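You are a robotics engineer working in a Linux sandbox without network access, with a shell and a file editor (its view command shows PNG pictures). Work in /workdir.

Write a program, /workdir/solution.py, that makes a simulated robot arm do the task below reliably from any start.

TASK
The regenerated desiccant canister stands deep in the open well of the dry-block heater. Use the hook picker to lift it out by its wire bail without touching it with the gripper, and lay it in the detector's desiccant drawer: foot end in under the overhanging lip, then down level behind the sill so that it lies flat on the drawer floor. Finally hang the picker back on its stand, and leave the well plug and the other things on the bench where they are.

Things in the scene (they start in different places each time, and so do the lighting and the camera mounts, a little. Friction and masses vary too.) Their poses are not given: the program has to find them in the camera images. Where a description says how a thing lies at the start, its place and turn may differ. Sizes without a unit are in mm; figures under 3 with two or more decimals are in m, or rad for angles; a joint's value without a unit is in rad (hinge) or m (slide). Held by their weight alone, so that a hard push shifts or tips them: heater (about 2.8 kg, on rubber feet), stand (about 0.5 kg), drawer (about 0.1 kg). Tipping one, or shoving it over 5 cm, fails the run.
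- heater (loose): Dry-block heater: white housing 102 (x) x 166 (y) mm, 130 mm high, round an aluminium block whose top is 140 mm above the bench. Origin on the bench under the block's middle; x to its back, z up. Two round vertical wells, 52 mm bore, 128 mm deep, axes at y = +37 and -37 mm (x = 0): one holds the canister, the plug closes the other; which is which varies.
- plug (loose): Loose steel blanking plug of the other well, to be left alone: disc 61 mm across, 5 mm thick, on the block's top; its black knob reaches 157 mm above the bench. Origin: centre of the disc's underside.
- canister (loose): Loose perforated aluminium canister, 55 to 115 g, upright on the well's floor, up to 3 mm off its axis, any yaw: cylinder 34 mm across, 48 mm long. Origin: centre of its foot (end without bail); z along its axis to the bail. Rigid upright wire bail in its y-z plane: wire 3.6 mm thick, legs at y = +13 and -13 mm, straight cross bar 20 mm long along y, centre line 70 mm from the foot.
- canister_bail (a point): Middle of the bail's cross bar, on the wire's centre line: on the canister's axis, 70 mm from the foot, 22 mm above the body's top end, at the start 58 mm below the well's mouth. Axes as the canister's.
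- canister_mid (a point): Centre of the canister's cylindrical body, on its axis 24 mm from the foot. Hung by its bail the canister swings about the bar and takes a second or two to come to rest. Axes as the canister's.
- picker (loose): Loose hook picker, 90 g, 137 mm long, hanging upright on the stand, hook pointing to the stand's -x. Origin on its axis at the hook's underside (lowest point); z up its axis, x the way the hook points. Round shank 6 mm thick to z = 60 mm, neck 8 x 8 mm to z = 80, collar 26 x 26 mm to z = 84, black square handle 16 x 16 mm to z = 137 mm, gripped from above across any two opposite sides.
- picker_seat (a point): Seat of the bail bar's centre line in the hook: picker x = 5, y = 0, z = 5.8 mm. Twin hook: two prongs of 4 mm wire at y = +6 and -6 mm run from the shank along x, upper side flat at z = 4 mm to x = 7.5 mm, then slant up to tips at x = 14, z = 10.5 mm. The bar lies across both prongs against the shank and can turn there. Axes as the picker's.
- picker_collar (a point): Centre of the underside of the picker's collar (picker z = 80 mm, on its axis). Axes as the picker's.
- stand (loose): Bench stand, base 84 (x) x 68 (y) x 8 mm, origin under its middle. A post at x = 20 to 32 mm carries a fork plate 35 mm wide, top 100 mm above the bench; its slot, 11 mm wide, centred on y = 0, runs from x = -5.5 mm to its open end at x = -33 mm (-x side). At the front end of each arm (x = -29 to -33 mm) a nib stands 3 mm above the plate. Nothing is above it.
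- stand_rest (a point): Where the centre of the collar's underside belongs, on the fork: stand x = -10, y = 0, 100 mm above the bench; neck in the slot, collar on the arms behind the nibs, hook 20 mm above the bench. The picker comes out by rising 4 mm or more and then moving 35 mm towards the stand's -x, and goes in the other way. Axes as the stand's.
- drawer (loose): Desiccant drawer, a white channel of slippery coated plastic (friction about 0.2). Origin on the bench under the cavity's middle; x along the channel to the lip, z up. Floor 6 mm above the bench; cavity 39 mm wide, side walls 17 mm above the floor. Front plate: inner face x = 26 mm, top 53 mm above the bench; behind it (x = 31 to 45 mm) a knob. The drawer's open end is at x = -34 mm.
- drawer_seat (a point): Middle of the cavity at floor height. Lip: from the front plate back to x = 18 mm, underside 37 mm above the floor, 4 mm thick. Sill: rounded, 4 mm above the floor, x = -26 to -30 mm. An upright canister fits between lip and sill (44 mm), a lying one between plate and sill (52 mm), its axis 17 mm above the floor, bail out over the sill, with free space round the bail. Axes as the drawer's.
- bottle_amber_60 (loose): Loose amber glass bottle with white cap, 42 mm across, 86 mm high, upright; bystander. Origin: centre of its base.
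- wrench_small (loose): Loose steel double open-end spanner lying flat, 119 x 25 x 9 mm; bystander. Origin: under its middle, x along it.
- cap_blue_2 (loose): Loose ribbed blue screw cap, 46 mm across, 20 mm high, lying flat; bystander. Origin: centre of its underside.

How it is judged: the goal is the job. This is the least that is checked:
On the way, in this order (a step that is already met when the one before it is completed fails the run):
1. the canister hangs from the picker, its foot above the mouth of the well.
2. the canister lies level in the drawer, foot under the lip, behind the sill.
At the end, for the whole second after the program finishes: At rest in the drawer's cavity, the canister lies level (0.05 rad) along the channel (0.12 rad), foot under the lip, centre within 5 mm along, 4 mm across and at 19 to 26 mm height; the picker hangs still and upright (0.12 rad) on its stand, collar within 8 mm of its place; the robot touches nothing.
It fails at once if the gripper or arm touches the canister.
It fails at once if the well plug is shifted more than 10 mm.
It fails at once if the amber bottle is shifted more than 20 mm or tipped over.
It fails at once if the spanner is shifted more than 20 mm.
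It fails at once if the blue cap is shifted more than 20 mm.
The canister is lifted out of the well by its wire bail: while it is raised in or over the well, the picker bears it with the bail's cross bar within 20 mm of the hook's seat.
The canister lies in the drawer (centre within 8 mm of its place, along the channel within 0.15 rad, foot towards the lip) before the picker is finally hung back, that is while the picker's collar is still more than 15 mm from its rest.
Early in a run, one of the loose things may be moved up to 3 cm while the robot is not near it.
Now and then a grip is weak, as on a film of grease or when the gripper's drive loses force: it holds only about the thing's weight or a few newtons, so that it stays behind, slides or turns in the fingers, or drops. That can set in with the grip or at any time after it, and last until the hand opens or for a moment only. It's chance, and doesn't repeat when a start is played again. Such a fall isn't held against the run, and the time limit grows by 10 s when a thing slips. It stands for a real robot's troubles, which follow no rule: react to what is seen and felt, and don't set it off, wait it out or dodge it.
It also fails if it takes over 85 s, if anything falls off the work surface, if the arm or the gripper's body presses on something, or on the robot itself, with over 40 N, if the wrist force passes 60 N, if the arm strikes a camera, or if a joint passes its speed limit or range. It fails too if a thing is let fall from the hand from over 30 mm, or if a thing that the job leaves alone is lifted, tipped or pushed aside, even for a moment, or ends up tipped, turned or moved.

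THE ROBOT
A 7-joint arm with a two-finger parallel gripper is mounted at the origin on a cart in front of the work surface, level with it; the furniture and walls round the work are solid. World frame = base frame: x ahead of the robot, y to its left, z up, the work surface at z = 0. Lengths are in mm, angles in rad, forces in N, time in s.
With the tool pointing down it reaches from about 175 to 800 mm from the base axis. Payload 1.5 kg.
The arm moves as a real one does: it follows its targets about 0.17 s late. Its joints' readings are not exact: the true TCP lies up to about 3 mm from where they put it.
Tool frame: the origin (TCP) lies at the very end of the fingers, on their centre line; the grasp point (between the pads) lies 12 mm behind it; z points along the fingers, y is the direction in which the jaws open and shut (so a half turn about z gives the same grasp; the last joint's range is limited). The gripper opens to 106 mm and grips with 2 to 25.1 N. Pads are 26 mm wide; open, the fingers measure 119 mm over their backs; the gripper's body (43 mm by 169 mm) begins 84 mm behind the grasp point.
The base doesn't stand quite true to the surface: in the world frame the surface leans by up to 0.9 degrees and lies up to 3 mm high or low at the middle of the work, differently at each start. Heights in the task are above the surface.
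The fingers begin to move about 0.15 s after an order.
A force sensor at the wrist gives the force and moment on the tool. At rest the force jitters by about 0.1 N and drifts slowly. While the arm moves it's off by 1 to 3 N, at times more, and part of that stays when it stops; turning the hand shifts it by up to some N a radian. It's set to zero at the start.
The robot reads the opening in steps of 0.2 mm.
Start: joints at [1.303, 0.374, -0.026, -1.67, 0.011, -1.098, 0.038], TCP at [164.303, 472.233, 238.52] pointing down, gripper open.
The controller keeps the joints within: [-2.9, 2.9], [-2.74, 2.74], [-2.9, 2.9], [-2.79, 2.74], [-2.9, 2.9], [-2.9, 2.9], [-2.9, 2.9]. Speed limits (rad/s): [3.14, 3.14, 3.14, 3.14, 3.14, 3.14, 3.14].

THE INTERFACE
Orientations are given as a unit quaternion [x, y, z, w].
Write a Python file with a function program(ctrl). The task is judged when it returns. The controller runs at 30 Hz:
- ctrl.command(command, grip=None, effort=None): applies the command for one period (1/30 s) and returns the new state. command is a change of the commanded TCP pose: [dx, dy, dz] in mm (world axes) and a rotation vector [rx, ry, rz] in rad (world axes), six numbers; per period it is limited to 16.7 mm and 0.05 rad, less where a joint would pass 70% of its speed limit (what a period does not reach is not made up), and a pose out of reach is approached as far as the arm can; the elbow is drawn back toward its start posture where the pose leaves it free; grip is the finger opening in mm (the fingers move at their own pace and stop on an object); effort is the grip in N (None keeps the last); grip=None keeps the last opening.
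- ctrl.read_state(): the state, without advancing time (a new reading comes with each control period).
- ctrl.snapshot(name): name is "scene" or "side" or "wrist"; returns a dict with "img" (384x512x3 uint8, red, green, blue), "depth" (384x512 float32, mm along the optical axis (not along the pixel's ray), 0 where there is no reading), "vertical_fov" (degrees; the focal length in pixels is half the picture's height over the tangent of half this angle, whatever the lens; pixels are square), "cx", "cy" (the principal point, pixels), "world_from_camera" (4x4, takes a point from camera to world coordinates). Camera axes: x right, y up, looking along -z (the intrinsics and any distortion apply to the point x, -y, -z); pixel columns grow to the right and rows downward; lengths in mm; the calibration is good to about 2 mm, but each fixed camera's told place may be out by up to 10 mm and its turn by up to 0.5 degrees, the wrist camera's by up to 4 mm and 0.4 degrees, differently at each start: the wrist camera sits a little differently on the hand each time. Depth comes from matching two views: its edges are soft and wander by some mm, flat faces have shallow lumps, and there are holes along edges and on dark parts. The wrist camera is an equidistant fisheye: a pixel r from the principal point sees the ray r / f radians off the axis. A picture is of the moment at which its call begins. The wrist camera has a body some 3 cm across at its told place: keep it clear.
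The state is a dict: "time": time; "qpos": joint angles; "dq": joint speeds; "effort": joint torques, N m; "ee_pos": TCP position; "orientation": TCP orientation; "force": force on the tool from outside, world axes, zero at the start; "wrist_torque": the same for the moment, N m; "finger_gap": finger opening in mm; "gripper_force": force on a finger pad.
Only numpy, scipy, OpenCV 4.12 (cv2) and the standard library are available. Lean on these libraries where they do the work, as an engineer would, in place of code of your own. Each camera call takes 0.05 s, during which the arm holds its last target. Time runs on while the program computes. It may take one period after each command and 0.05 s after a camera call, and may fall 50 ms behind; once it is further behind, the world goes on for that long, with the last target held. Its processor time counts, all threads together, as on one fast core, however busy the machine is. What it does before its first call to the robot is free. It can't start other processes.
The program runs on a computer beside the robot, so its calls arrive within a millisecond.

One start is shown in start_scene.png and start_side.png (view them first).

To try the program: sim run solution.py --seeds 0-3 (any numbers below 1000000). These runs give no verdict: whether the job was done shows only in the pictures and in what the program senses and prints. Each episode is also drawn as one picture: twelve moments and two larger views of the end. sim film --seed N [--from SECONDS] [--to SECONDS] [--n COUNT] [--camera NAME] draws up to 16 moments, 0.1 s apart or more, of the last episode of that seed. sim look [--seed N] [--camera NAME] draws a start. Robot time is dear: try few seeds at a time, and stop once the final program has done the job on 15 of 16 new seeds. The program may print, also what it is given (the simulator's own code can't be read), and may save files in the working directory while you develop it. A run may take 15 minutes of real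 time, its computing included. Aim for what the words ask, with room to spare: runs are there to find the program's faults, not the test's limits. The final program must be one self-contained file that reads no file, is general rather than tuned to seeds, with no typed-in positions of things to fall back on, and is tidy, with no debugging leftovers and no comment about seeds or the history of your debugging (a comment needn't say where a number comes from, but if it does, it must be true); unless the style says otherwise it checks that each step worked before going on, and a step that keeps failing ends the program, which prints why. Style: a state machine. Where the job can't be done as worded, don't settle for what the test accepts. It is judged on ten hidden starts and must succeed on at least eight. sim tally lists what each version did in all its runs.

View /workdir/start_scene.png

View /workdir/start_side.png

```bash
cd /workdir; ls -la; sim --help; sim run --help; sim film --help; sim look --help; nproc; python3 -V; python3 -c "import matplotlib; print(1)"
```

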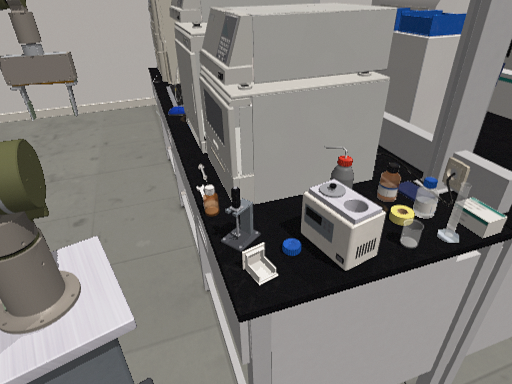

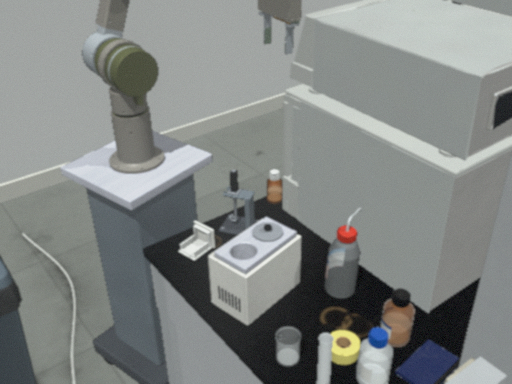

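```text
total 604
drwxr-xr-x  3 agent agent   4096 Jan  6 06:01 .
drwxr-xr-x 23 root  root    4096 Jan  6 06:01 ..
drwxr-xr-x  2 agent agent   4096 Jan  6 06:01 pics
-rw-r--r--  1 agent agent 288137 Jan  1  1970 start_scene.png
-rw-r--r--  1 agent agent 311949 Jan  1  1970 start_side.png
usage: sim [-h] {run,look,film,tally} ...

positional arguments:
  {run,look,film,tally}

options:
  -h, --help            show this help message and exit
usage: sim run [-h] [--seeds SEEDS] [--film] program

positional arguments:
  program

options:
  -h, --help     show this help message and exit
  --seeds SEEDS
  --film
usage: sim film [-h] [--seed SEED] [--from START] [--to STOP] [--n N]
                [--camera CAMERA]

options:
  -h, --help       show this help message and exit
  --seed SEED
  --from START
  --to STOP
  --n N
  --camera CAMERA
usage: sim look [-h] [--seed SEED] [--camera CAMERA]

options:
  -h, --help       show this help message and exit
  --seed SEED
  --camera CAMERA
4
Python 3.13.15
Traceback (most recent call last):
  File "<string>", line 1, in <module>
    import matplotlib; print(1)
    ^^^^^^^^^^^^^^^^^
ModuleNotFoundError: No module named 'matplotlib'
```

```bash
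cd /workdir; ls pics; mkdir -p d; cat > probe.py <<'E'
import numpy as np, pickle, time, os
def program(ctrl):
    s=ctrl.read_state(); print(s)
    d={n:ctrl.snapshot(n) for n in ('scene','side','wrist')}
    d['state']=s
    for n in ('scene','side','wrist'):
        print(n,{k:v for k,v in d[n].items() if k not in('img','depth')})
    k=len(os.listdir('/workdir/d'))
    pickle.dump(d,open('/workdir/d/p%d.pkl'%k,'wb'))
E
sim run probe.py --seeds 0; ls d pics; sim look --seed 1; sim look --seed 2; sim look --seed 3 --camera wrist
```

```text
seed 0: ran (1.66 s, 0.21 s of it while the program computed)
  peaks (forces smoothed over 0.04 s; joint_speed as a share of its limit): {'wrist_N': 0.08, 'joint_speed': 0.0}
  printed:
    {'time': 0.0, 'qpos': array([ 1.3033606 ,  0.3738241 , -0.02517457, -1.67670997,  0.01271813,
           -1.09847683,  0.03780703]), 'dq': array([-0.00224499, -0.00065731, -0.00217285, -0.00033531, -0.00060558,
            0.00108134,  0.00047047]), 'effort': array([-1.02795799e-01, -2.60466692e+01, -1.71937788e+00,  9.15037776e+00,
           -6.52088108e-01,  4.19376607e-03,  2.42746425e-02]), 'ee_pos': array([162.26691125, 469.29927979, 236.02561573]), 'orientation': array([ 0.8149589 ,  0.57950635, -0.00352605,  0.00139451]), 'force': array([0., 0., 0.]), 'wrist_torque': array([-0.00305119, -0.00197362, -0.00458947]), 'gripper_force': 0.0, 'finger_gap': 106.018}
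    scene {'vertical_fov': 59.0151059200681, 'cx': 257.6003815306676, 'cy': 189.16202537621814, 'world_from_camera': array([[ 8.17437017e-01,  3.15131360e-01, -4.82171079e-01,
             1.06466496e+02],
           [-5.74867072e-01,  3.93425568e-01, -7.17456739e-01,
            -6.70653771e+02],
           [-3.63946874e-02,  8.63659973e-01,  5.02759265e-01,
             5.31657365e+02],
           [ 0.00000000e+00,  0.00000000e+00,  0.00000000e+00,
             1.00000000e+00]])}
    side {'vertical_fov': 36.16555588991171, 'cx': 260.16272598639057, 'cy': 190.44755870767128, 'world_from_camera': array([[ 7.97486291e-01, -3.18498183e-01,  5.12420261e-01,
             1.17976791e+03],
           [ 6.03181779e-01,  4.40148304e-01, -6.65162546e-01,
            -9.33150260e+02],
           [-1.36878465e-02,  8.39540576e-01,  5.43124539e-01,
             8.22471032e+02],
           [ 0.00000000e+00,  0.00000000e+00,  0.00000000e+00,
             1.00000000e+00]])}
    wrist {'vertical_fov': 65.70646984690485, 'cx': 257.2211012378725, 'cy': 192.70575864739882, 'world_from_camera': array([[ 9.44596927e-01,  3.14285484e-01,  9.46640369e-02,
             1.81967550e+02],
           [-3.28225981e-01,  9.06273998e-01,  2.66336527e-01,
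             5.43269679e+02],
           [-2.08585121e-03, -2.82651861e-01,  9.59220295e-01,
             3.87755268e+02],
           [ 0.00000000e+00,  0.00000000e+00,  0.00000000e+00,
             1.00000000e+00]])}
1 run
d:
p0.pkl

pics:
picture: /workdir/pics/look_1.png
picture: /workdir/pics/look_2.png
picture: /workdir/pics/look_3.png
```

View /workdir/pics/look_1.png

View /workdir/pics/look_2.png

View /workdir/pics/look_3.png

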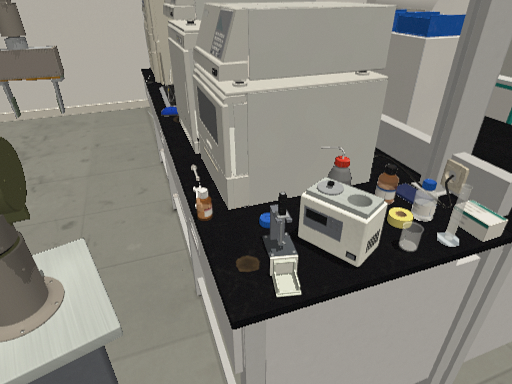

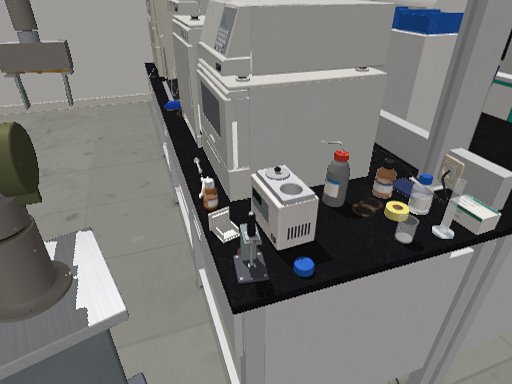

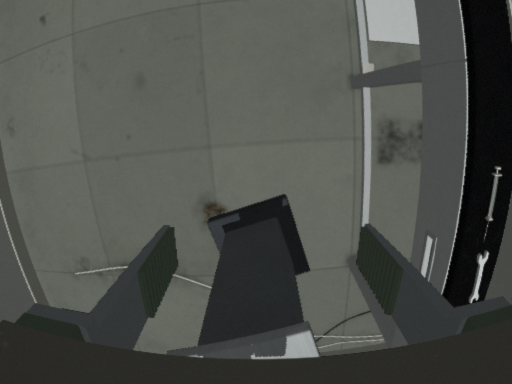

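```bash
cd /workdir; sed -i '/print/d' probe.py; cat > probe.py <<'E'
import numpy as np, pickle, time, os
def program(ctrl):
    s=ctrl.read_state()
    d={n:ctrl.snapshot(n) for n in ('scene','side','wrist')}
    d['state']=s
    k=len(os.listdir('/workdir/d'))
    print(k, s['qpos'], s['ee_pos'], s['orientation'])
    pickle.dump(d,open('/workdir/d/p%d.pkl'%k,'wb'))
E
sim run probe.py --seeds 1-8
cat > u.py <<'E'
import numpy as np, cv2, pickle
def rays(s,fish):
    h,w=s['depth'].shape
    f=h/2/np.tan(np.radians(s['vertical_fov'])/2)
    u,v=np.meshgrid((np.arange(w)-s['cx'])/f,(np.arange(h)-s['cy'])/f)
    if fish:
        r=np.hypot(u,v)+1e-9; k=np.tan(np.minimum(r,1.5))/r; u=u*k; v=v*k
    return np.dstack([u,-v,-np.ones_like(u)])
def cloud(s,fish=False):
    P=rays(s,fish)*s['depth'][...,None]
    T=s['world_from_camera']; P=P@T[:3,:3].T+T[:3,3]
    ok=s['depth']>0
    return P[ok],s['img'][ok]
def top(P,C,x0=200,x1=900,y0=-500,y1=250,res=2,zmax=200):
    m=(P[:,0]>x0)&(P[:,0]<x1)&(P[:,1]>y0)&(P[:,1]<y1)&(P[:,2]>-20)&(P[:,2]<600)
    P=P[m];C=C[m];o=np.argsort(P[:,2]);P=P[o];C=C[o]
    H=int((y1-y0)/res)+1;W=int((x1-x0)/res)+1
    i=((y1-P[:,1])/res).astype(int);j=((P[:,0]-x0)/res).astype(int)
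    a=np.full((H,W,3),(90,0,90),np.uint8);b=a.copy()*0
    a[i,j]=C[:,::-1]
    b[i,j]=cv2.applyColorMap(np.clip((P[:,2]+10)/(zmax+10)*255,0,255).astype(np.uint8)[:,None],cv2.COLORMAP_TURBO)[:,0]
    return a,b
E
python3 - <<'E'
from u import *
rows=[]
for k in range(9):
    d=pickle.load(open(f'd/p{k}.pkl','rb'))
    A=[cloud(d[n]) for n in('scene','side')]
    a,b=top(np.vstack([x[0] for x in A]),np.vstack([x[1] for x in A]),res=2.5)
    rows.append(np.hstack([a,b]))
cv2.imwrite('pics/t.png',np.vstack([np.hstack(rows[i:i+3]) for i in(0,3,6)]))
E
```

View /workdir/pics/t.png

```text
seed 1: ran (1.45 s)
  peaks (forces smoothed over 0.04 s; joint_speed as a share of its limit): {'wrist_N': 0.09, 'joint_speed': 0.0}
  printed:
    1 [ 1.30353377  0.37382601 -0.02509721 -1.6767984   0.0127978  -1.09840722
      0.03780003] [162.12481069 469.33057202 235.98860618] [ 0.81489658  0.57959382 -0.00356447  0.0013625 ]
seed 2: ran (1.51 s, 0.06 s of it while the program computed)
  peaks (forces smoothed over 0.04 s; joint_speed as a share of its limit): {'wrist_N': 0.08, 'joint_speed': 0.0}
  printed:
    3 [ 1.30332848  0.3738271  -0.02517408 -1.67669484  0.01269708 -1.09828109
      0.03780283] [162.30750743 469.35851378 236.02948902] [ 0.81496439  0.57949929 -0.00343805  0.0013384 ]
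seed 3: ran (1.45 s)
  peaks (forces smoothed over 0.04 s; joint_speed as a share of its limit): {'wrist_N': 0.08, 'joint_speed': 0.0}
  printed:
    2 [ 1.30316258  0.37382705 -0.02536884 -1.67670454  0.01261946 -1.09846594
      0.03780527] [162.47220131 469.21949624 236.03912701] [ 0.81505521  0.57937108 -0.00347179  0.001452  ]
seed 4: ran (1.5 s, 0.05 s of it while the program computed)
  peaks (forces smoothed over 0.04 s; joint_speed as a share of its limit): {'wrist_N': 0.2, 'joint_speed': 0.0}
  printed:
    4 [ 1.30350514  0.38063324 -0.02516199 -1.67667369  0.0127594  -1.09837579
      0.03779573] [162.10257318 469.03225388 232.66196506] [ 0.81490369  0.57955357 -0.00612012  0.00349125]
seed 5: ran (1.5 s, 0.05 s of it while the program computed)
  peaks (forces smoothed over 0.04 s; joint_speed as a share of its limit): {'wrist_N': 0.08, 'joint_speed': 0.0}
  printed:
    5 [ 1.30336267  0.37382383 -0.0251512  -1.67668958  0.01272374 -1.09827722
      0.03779571] [162.27542593 469.3750281  236.0306541 ] [ 0.81494977  0.57951986 -0.00344302  0.00132204]
seed 6: ran (1.53 s, 0.08 s of it while the program computed)
  peaks (forces smoothed over 0.04 s; joint_speed as a share of its limit): {'wrist_N': 0.21, 'joint_speed': 0.0}
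  printed:
    6 [ 1.30352476  0.38066932 -0.0250872  -1.67664745  0.01276856 -1.0983363
      0.03780004] [162.06533218 469.07640837 232.6484761 ] [ 0.81488031  0.57958658 -0.0061192   0.00346887]
seed 7: ran (1.45 s)
  peaks (forces smoothed over 0.04 s; joint_speed as a share of its limit): {'wrist_N': 0.21, 'joint_speed': 0.0}
  printed:
    7 [ 1.3032766   0.3807951  -0.02525109 -1.67655404  0.01265846 -1.09822494
      0.03780099] [162.30370209 469.06028673 232.62840012] [ 0.81498207  0.5794441  -0.00603855  0.00350706]
seed 8: ran (1.45 s)
  peaks (forces smoothed over 0.04 s; joint_speed as a share of its limit): {'wrist_N': 0.08, 'joint_speed': 0.0}
  printed:
    8 [ 1.30343842  0.37382455 -0.02516056 -1.67678246  0.01275132 -1.09839014
      0.03780426] [162.21332983 469.3095007  235.99940579] [ 0.81493642  0.57953798 -0.00353102  0.00137698]
8 run
```

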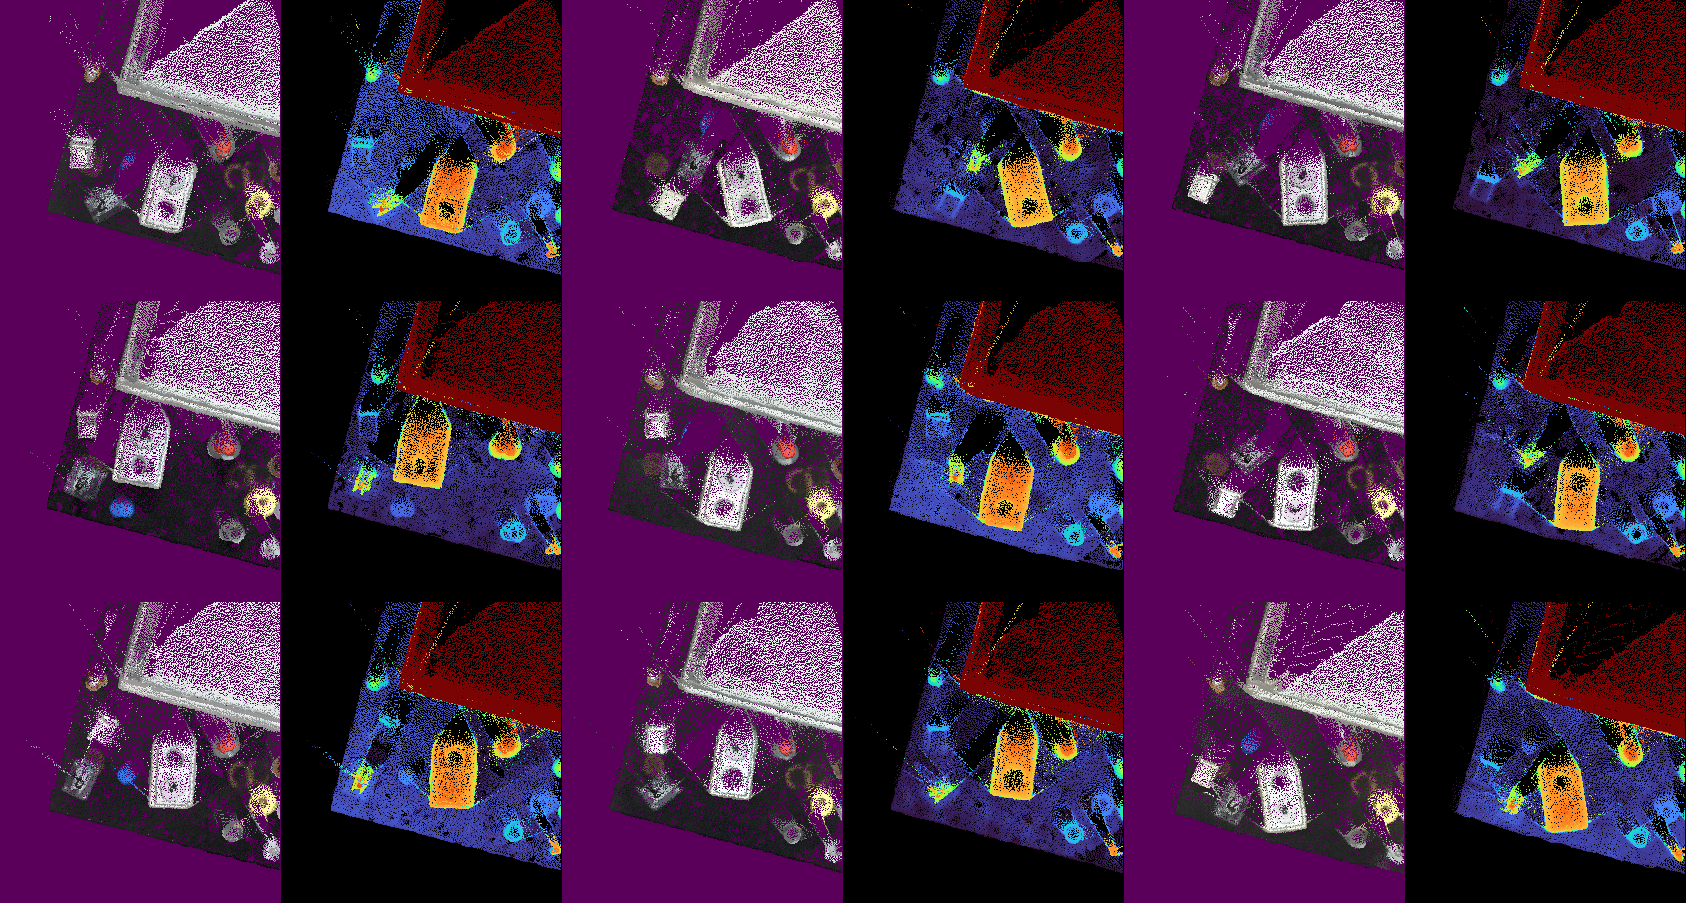

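```bash
cd /workdir; cat > probe2.py <<'E'
import numpy as np, pickle, os
from scipy.spatial.transform import Rotation as R
def down(a):
    c=np.array([np.cos(a),np.sin(a),0]); z=np.array([0,0,-1.])
    return c
def program(ctrl):
    s=ctrl.read_state(); log=[]; shots=[]
    P=s['ee_pos'].copy(); Q=R.from_quat(s['orientation'])
    w=ctrl.snapshot('wrist'); T=np.eye(4);T[:3,:3]=Q.as_matrix();T[:3,3]=P
    print(np.round(np.linalg.inv(T)@w['world_from_camera'],4))
    shots.append((s,w))
    st={'P':P,'yaw':np.arctan2(Q.as_matrix()[1,0],Q.as_matrix()[0,0]),'Q':Q}
    print(st['yaw'])
    def go(p,yaw,T,wait=20,grip=None):
        p0=st['P'].copy();y0=st['yaw'];n=int(T*30)
        for i in range(1,n+wait+1):
            t=min(i/n,1);u=t*t*(3-2*t)
            pp=p0+(np.array(p)-p0)*u; q=R.from_euler('z',y0+(yaw-y0)*u)*R.from_euler('x',np.pi)
            s=ctrl.command(np.r_[pp-st['P'],(q*st['Q'].inv()).as_rotvec()],grip=grip)
            st['P']=pp;st['Q']=q;log.append((pp,q.as_quat(),s))
        st['yaw']=yaw
        if wait:
            print(np.round(s['ee_pos']-pp,2),np.round((R.from_quat(s['orientation'])*q.inv()).as_rotvec(),4),np.round(s['qpos'],2),np.round(s['force'],2))
            shots.append((s,ctrl.snapshot('wrist')))
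    go([300,150,280],0.3,1.5,0)
    go([370,-170,260],0,1.5)
    go([370,-100,170],0,1.)
    go([400,-230,170],0,1.)
    go([400,-230,220],0,.5,0)
    go([540,-270,200],0,1.)
    go([550,-270,175],0,.5,grip=40)
    go([615,-200,200],-1.57,1.8,grip=16)
    d={n:ctrl.snapshot(n) for n in('scene','side')}
    pickle.dump((log,shots,d),open('/workdir/d/q0.pkl','wb'))
E
sim run probe2.py --seeds 0; ls pics
python3 - <<'E'
from u import *
log,shots,d=pickle.load(open('d/q0.pkl','rb'))
I=[s[1]['img'][...,::-1] for s in shots[1:]]
cv2.imwrite('pics/t.png',np.vstack([np.hstack(I[:3]),np.hstack(I[3:6])]))
I=[cv2.applyColorMap(np.clip((s[1]['depth']-100)/350*255,0,255).astype(np.uint8),cv2.COLORMAP_TURBO) for s in shots[1:]]
cv2.imwrite('pics/t2.png',np.vstack([np.hstack(I[:3]),np.hstack(I[3:6])]))
for p,q,s in log[80:165:2]: print(round(s['time'],2),np.round(s['ee_pos']-p,2),np.round(s['force'],2))
E
```

View /workdir/pics/t.png

View /workdir/pics/t2.png

```text
seed 0: ran (14.73 s, 0.18 s of it while the program computed)
  peaks (forces smoothed over 0.04 s; joint_speed as a share of its limit): {'wrist_N': 0.77, 'joint_speed': 0.42}
  printed:
    [[ 0.00000e+00  9.61300e-01  2.75600e-01  7.52228e+01]
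     [ 1.00000e+00 -1.00000e-04  2.00000e-04 -5.88030e+00]
     [ 2.00000e-04  2.75600e-01 -9.61300e-01 -1.52275e+02]
     [ 0.00000e+00  0.00000e+00  0.00000e+00  1.00000e+00]]
    1.2362625689149485
    [2.24 3.06 2.67] [-0.0018 -0.0076  0.0002] [ 0.    0.28 -0.44 -1.79  0.13 -1.1  -0.49] [ 1.55 -1.73 -0.22]
    [2.07 2.92 2.45] [-0.0018 -0.0073 -0.0004] [ 0.04  0.31 -0.28 -2.02  0.11 -0.82 -0.3 ] [ 1.74 -1.94 -0.12]
    [2.65 2.88 2.82] [-0.002  -0.0078  0.0004] [-0.32  0.42 -0.18 -1.83  0.1  -0.89 -0.55] [ 1.66 -1.74  0.02]
    [2.45 2.74 2.66] [-0.002  -0.0078 -0.0003] [-0.41  0.6  -0.01 -1.4   0.01 -1.13 -0.43] [ 2.   -1.94 -0.1 ]
    [1.94 2.94 1.92] [-0.0014 -0.0065 -0.0003] [-0.42  0.64  0.02 -1.41 -0.01 -1.09 -0.4 ] [ 1.87 -1.87  0.04]
    [2.06 2.86 2.56] [-0.0074  0.0018 -0.0004] [-0.2   0.72 -0.13 -1.2   0.08 -1.22  1.24] [ 0.   -4.65 -0.13]
seed 0 drawn, picture: /workdir/pics/film_10_0.png
1 run
film_10_0.png
look_1.png
look_2.png
look_3.png
t.png
2.75 [-7.04 45.22  5.02] [ 2.34 -1.07 -0.87]
2.82 [-6.24 39.71  4.73] [ 2.02 -2.01 -0.06]
2.88 [-5.21 34.03  4.29] [ 2.05 -2.79  0.08]
2.95 [-4.04 27.55  3.73] [ 2.24 -2.15  0.28]
3.02 [-2.73 20.1   3.15] [ 1.52 -3.42  0.52]
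3.08 [-1.31 12.32  2.54] [ 2.29 -1.91  0.14]
3.15 [-0.36  7.28  2.12] [ 1.99 -2.57 -0.47]
3.22 [0.45 5.33 2.01] [ 1.8  -2.26  0.17]
3.28 [1.13 4.28 1.77] [ 1.88 -2.12  0.04]
3.35 [1.57 3.96 1.84] [ 1.57 -2.06 -0.02]
3.42 [2.34 3.45 2.55] [ 1.67 -1.98  0.01]
3.48 [2.67 3.2  2.93] [ 1.64 -1.76  0.15]
3.55 [2.58 3.19 2.89] [ 1.64 -1.85 -0.04]
3.62 [2.38 3.14 2.77] [ 1.49 -1.8  -0.18]
3.68 [2.29 3.09 2.71] [ 1.63 -1.74 -0.11]
3.8 [2.15 2.79 2.92] [ 1.64 -1.86 -0.19]
3.87 [2.15 1.   5.08] [ 1.64 -1.96 -0.16]
3.93 [ 2.19 -1.95  8.58] [ 1.43 -1.93 -0.22]
4.0 [ 2.22 -4.97 12.37] [ 1.32 -1.81  0.17]
4.07 [ 2.23 -7.69 15.84] [ 1.88 -2.04  0.84]
4.13 [  2.03 -10.42  18.83] [ 1.95 -3.42  0.1 ]
4.2 [  2.06 -12.12  21.57] [ 2.1  -2.41  0.68]
4.27 [  2.27 -13.34  23.38] [ 2.02 -2.55  0.28]
4.33 [  2.27 -13.98  24.23] [ 1.45 -2.    0.01]
4.4 [  2.31 -14.26  24.42] [ 1.3  -1.75  0.06]
4.47 [  2.34 -13.76  23.75] [ 1.8  -1.44 -0.52]
4.53 [  2.38 -12.51  22.27] [ 2.1  -1.32 -0.54]
4.6 [  2.37 -10.69  20.  ] [ 2.14 -1.56 -0.18]
4.67 [ 2.33 -8.25 16.93] [ 1.84 -2.33 -0.67]
4.73 [ 2.27 -5.15 13.05] [ 2.1  -2.07 -0.01]
4.8 [ 2.17 -1.71  8.63] [ 1.64 -1.8  -0.66]
4.87 [2.1  0.6  5.65] [ 1.82 -2.01 -0.23]
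4.93 [2.24 1.95 4.18] [ 2.   -1.59 -0.18]
5.0 [2.43 2.88 3.4 ] [ 1.79 -1.83 -0.07]
5.07 [2.31 2.97 2.72] [ 1.84 -2.17 -0.32]
5.13 [2.14 3.06 2.33] [ 1.56 -2.09 -0.23]
5.2 [2.13 3.03 2.3 ] [ 1.61 -2.09 -0.2 ]
5.27 [2.11 2.97 2.35] [ 1.85 -2.16  0.06]
5.33 [2.09 2.95 2.39] [ 1.71 -2.09  0.03]
5.4 [2.08 2.93 2.44] [ 1.66 -1.91 -0.17]
5.52 [1.96 3.33 2.48] [ 1.63 -2.15  0.03]
5.58 [1.22 6.52 2.5 ] [ 1.68 -1.95  0.  ]
5.65 [ 0.02 11.75  2.44] [ 1.68 -1.64  0.23]
```

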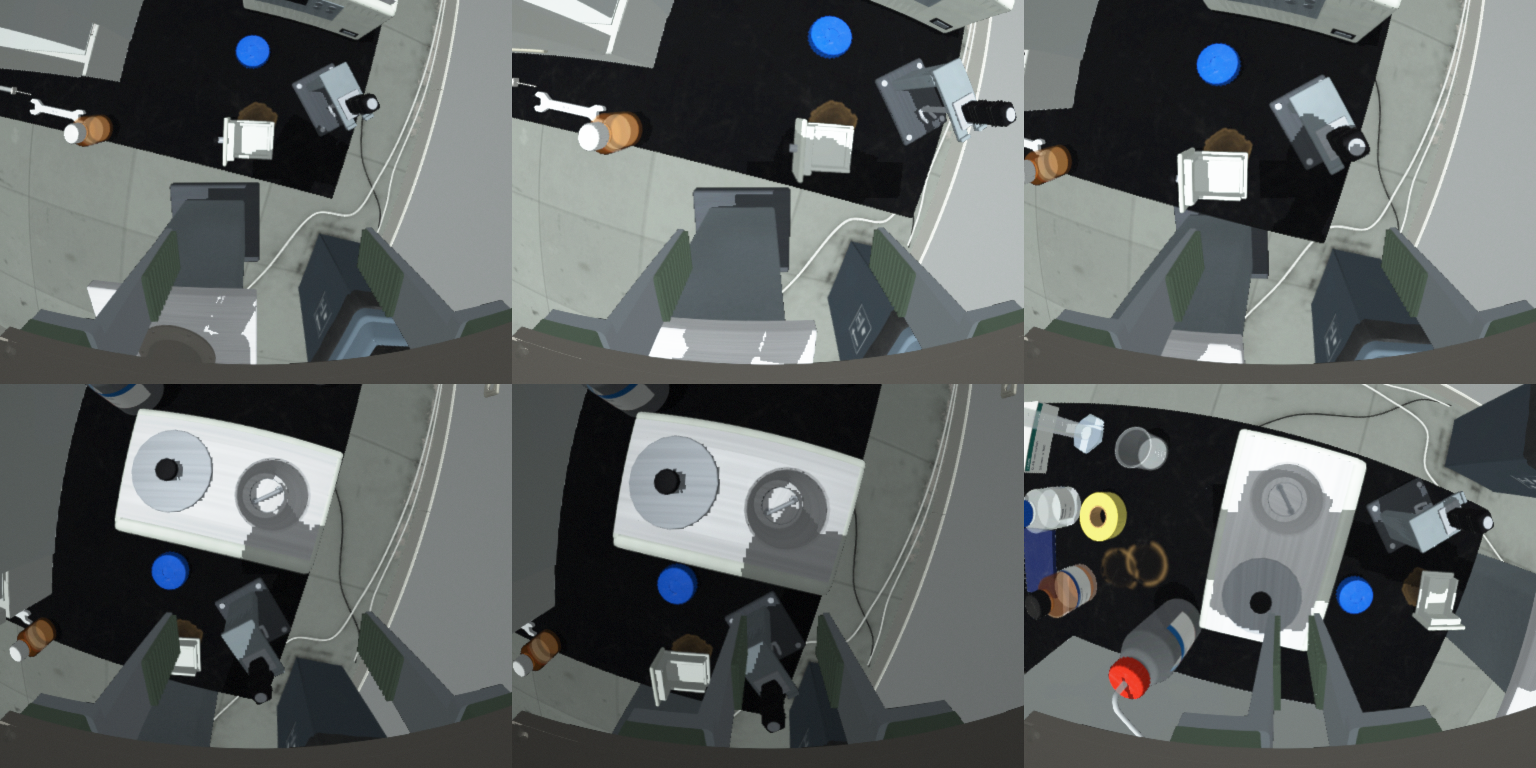

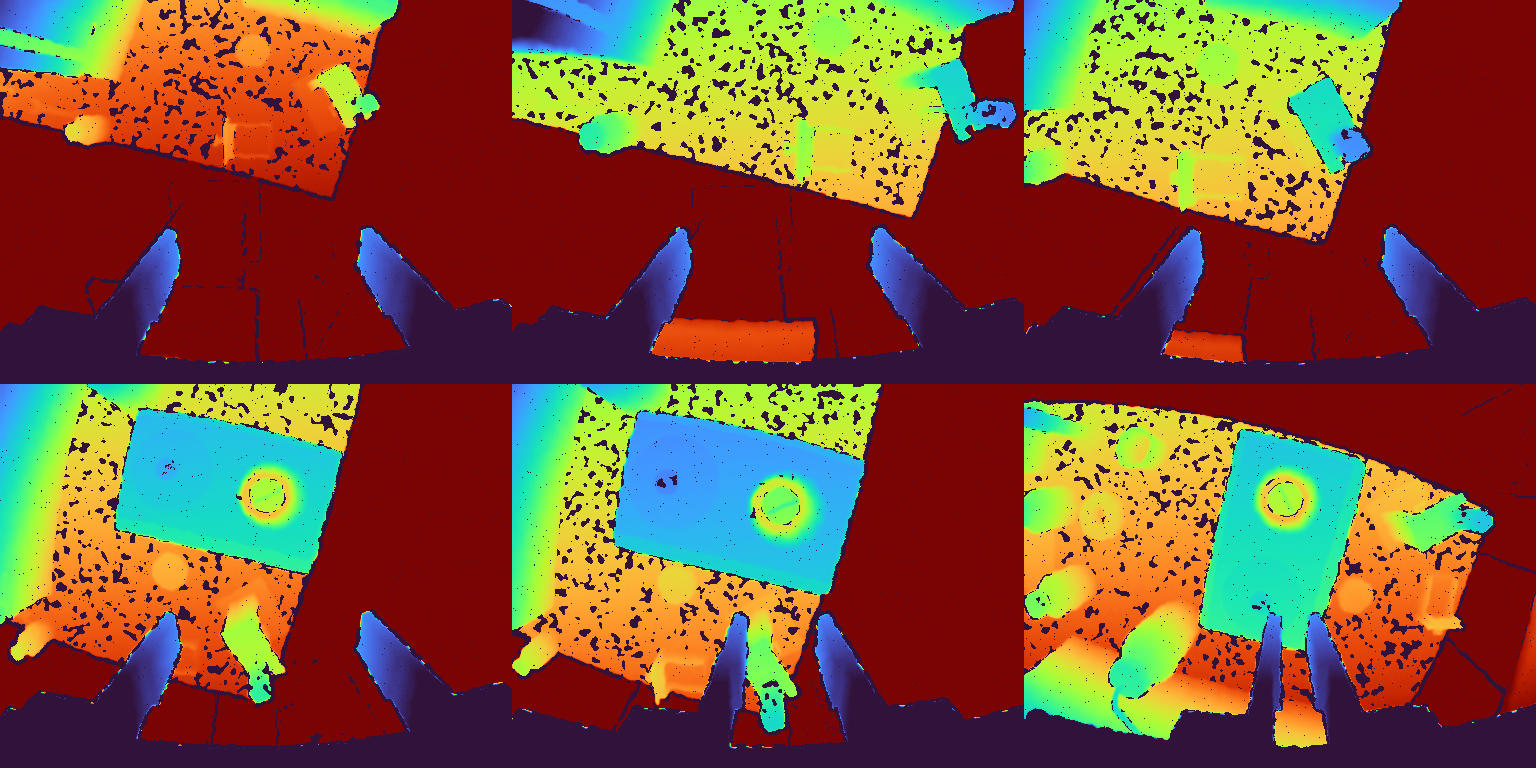

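```bash
cd /workdir; python3 - <<'E'
from u import *
log,shots,d=pickle.load(open('d/q0.pkl','rb'))
def crop(k,u,v,r=64,lo=None):
    s=shots[k][1]
    a=cv2.resize(s['img'][v-r:v+r,u-r:u+r,::-1],(400,400),interpolation=cv2.INTER_CUBIC)
    P=rays(s,True)*s['depth'][...,None];T=s['world_from_camera'];z=(P@T[:3,:3].T+T[:3,3])[...,2]
    z=z[v-r:v+r,u-r:u+r]
    b=cv2.applyColorMap(np.clip((z-lo[0])/(lo[1]-lo[0])*255,0,255).astype(np.uint8),cv2.COLORMAP_TURBO)
    b[s['depth'][v-r:v+r,u-r:u+r]==0]=0
    return np.vstack([a,cv2.resize(b,(400,400),interpolation=cv2.INTER_NEAREST)])
cv2.imwrite('pics/t.png',np.hstack([crop(5,275,122,50,(40,100)),crop(6,262,115,50,(40,100)),crop(3,190,178,50,(-5,60)),crop(3,300,125,64,(80,145))]))
E
```

View /workdir/pics/t.png

View /workdir/pics/film_10_0.png

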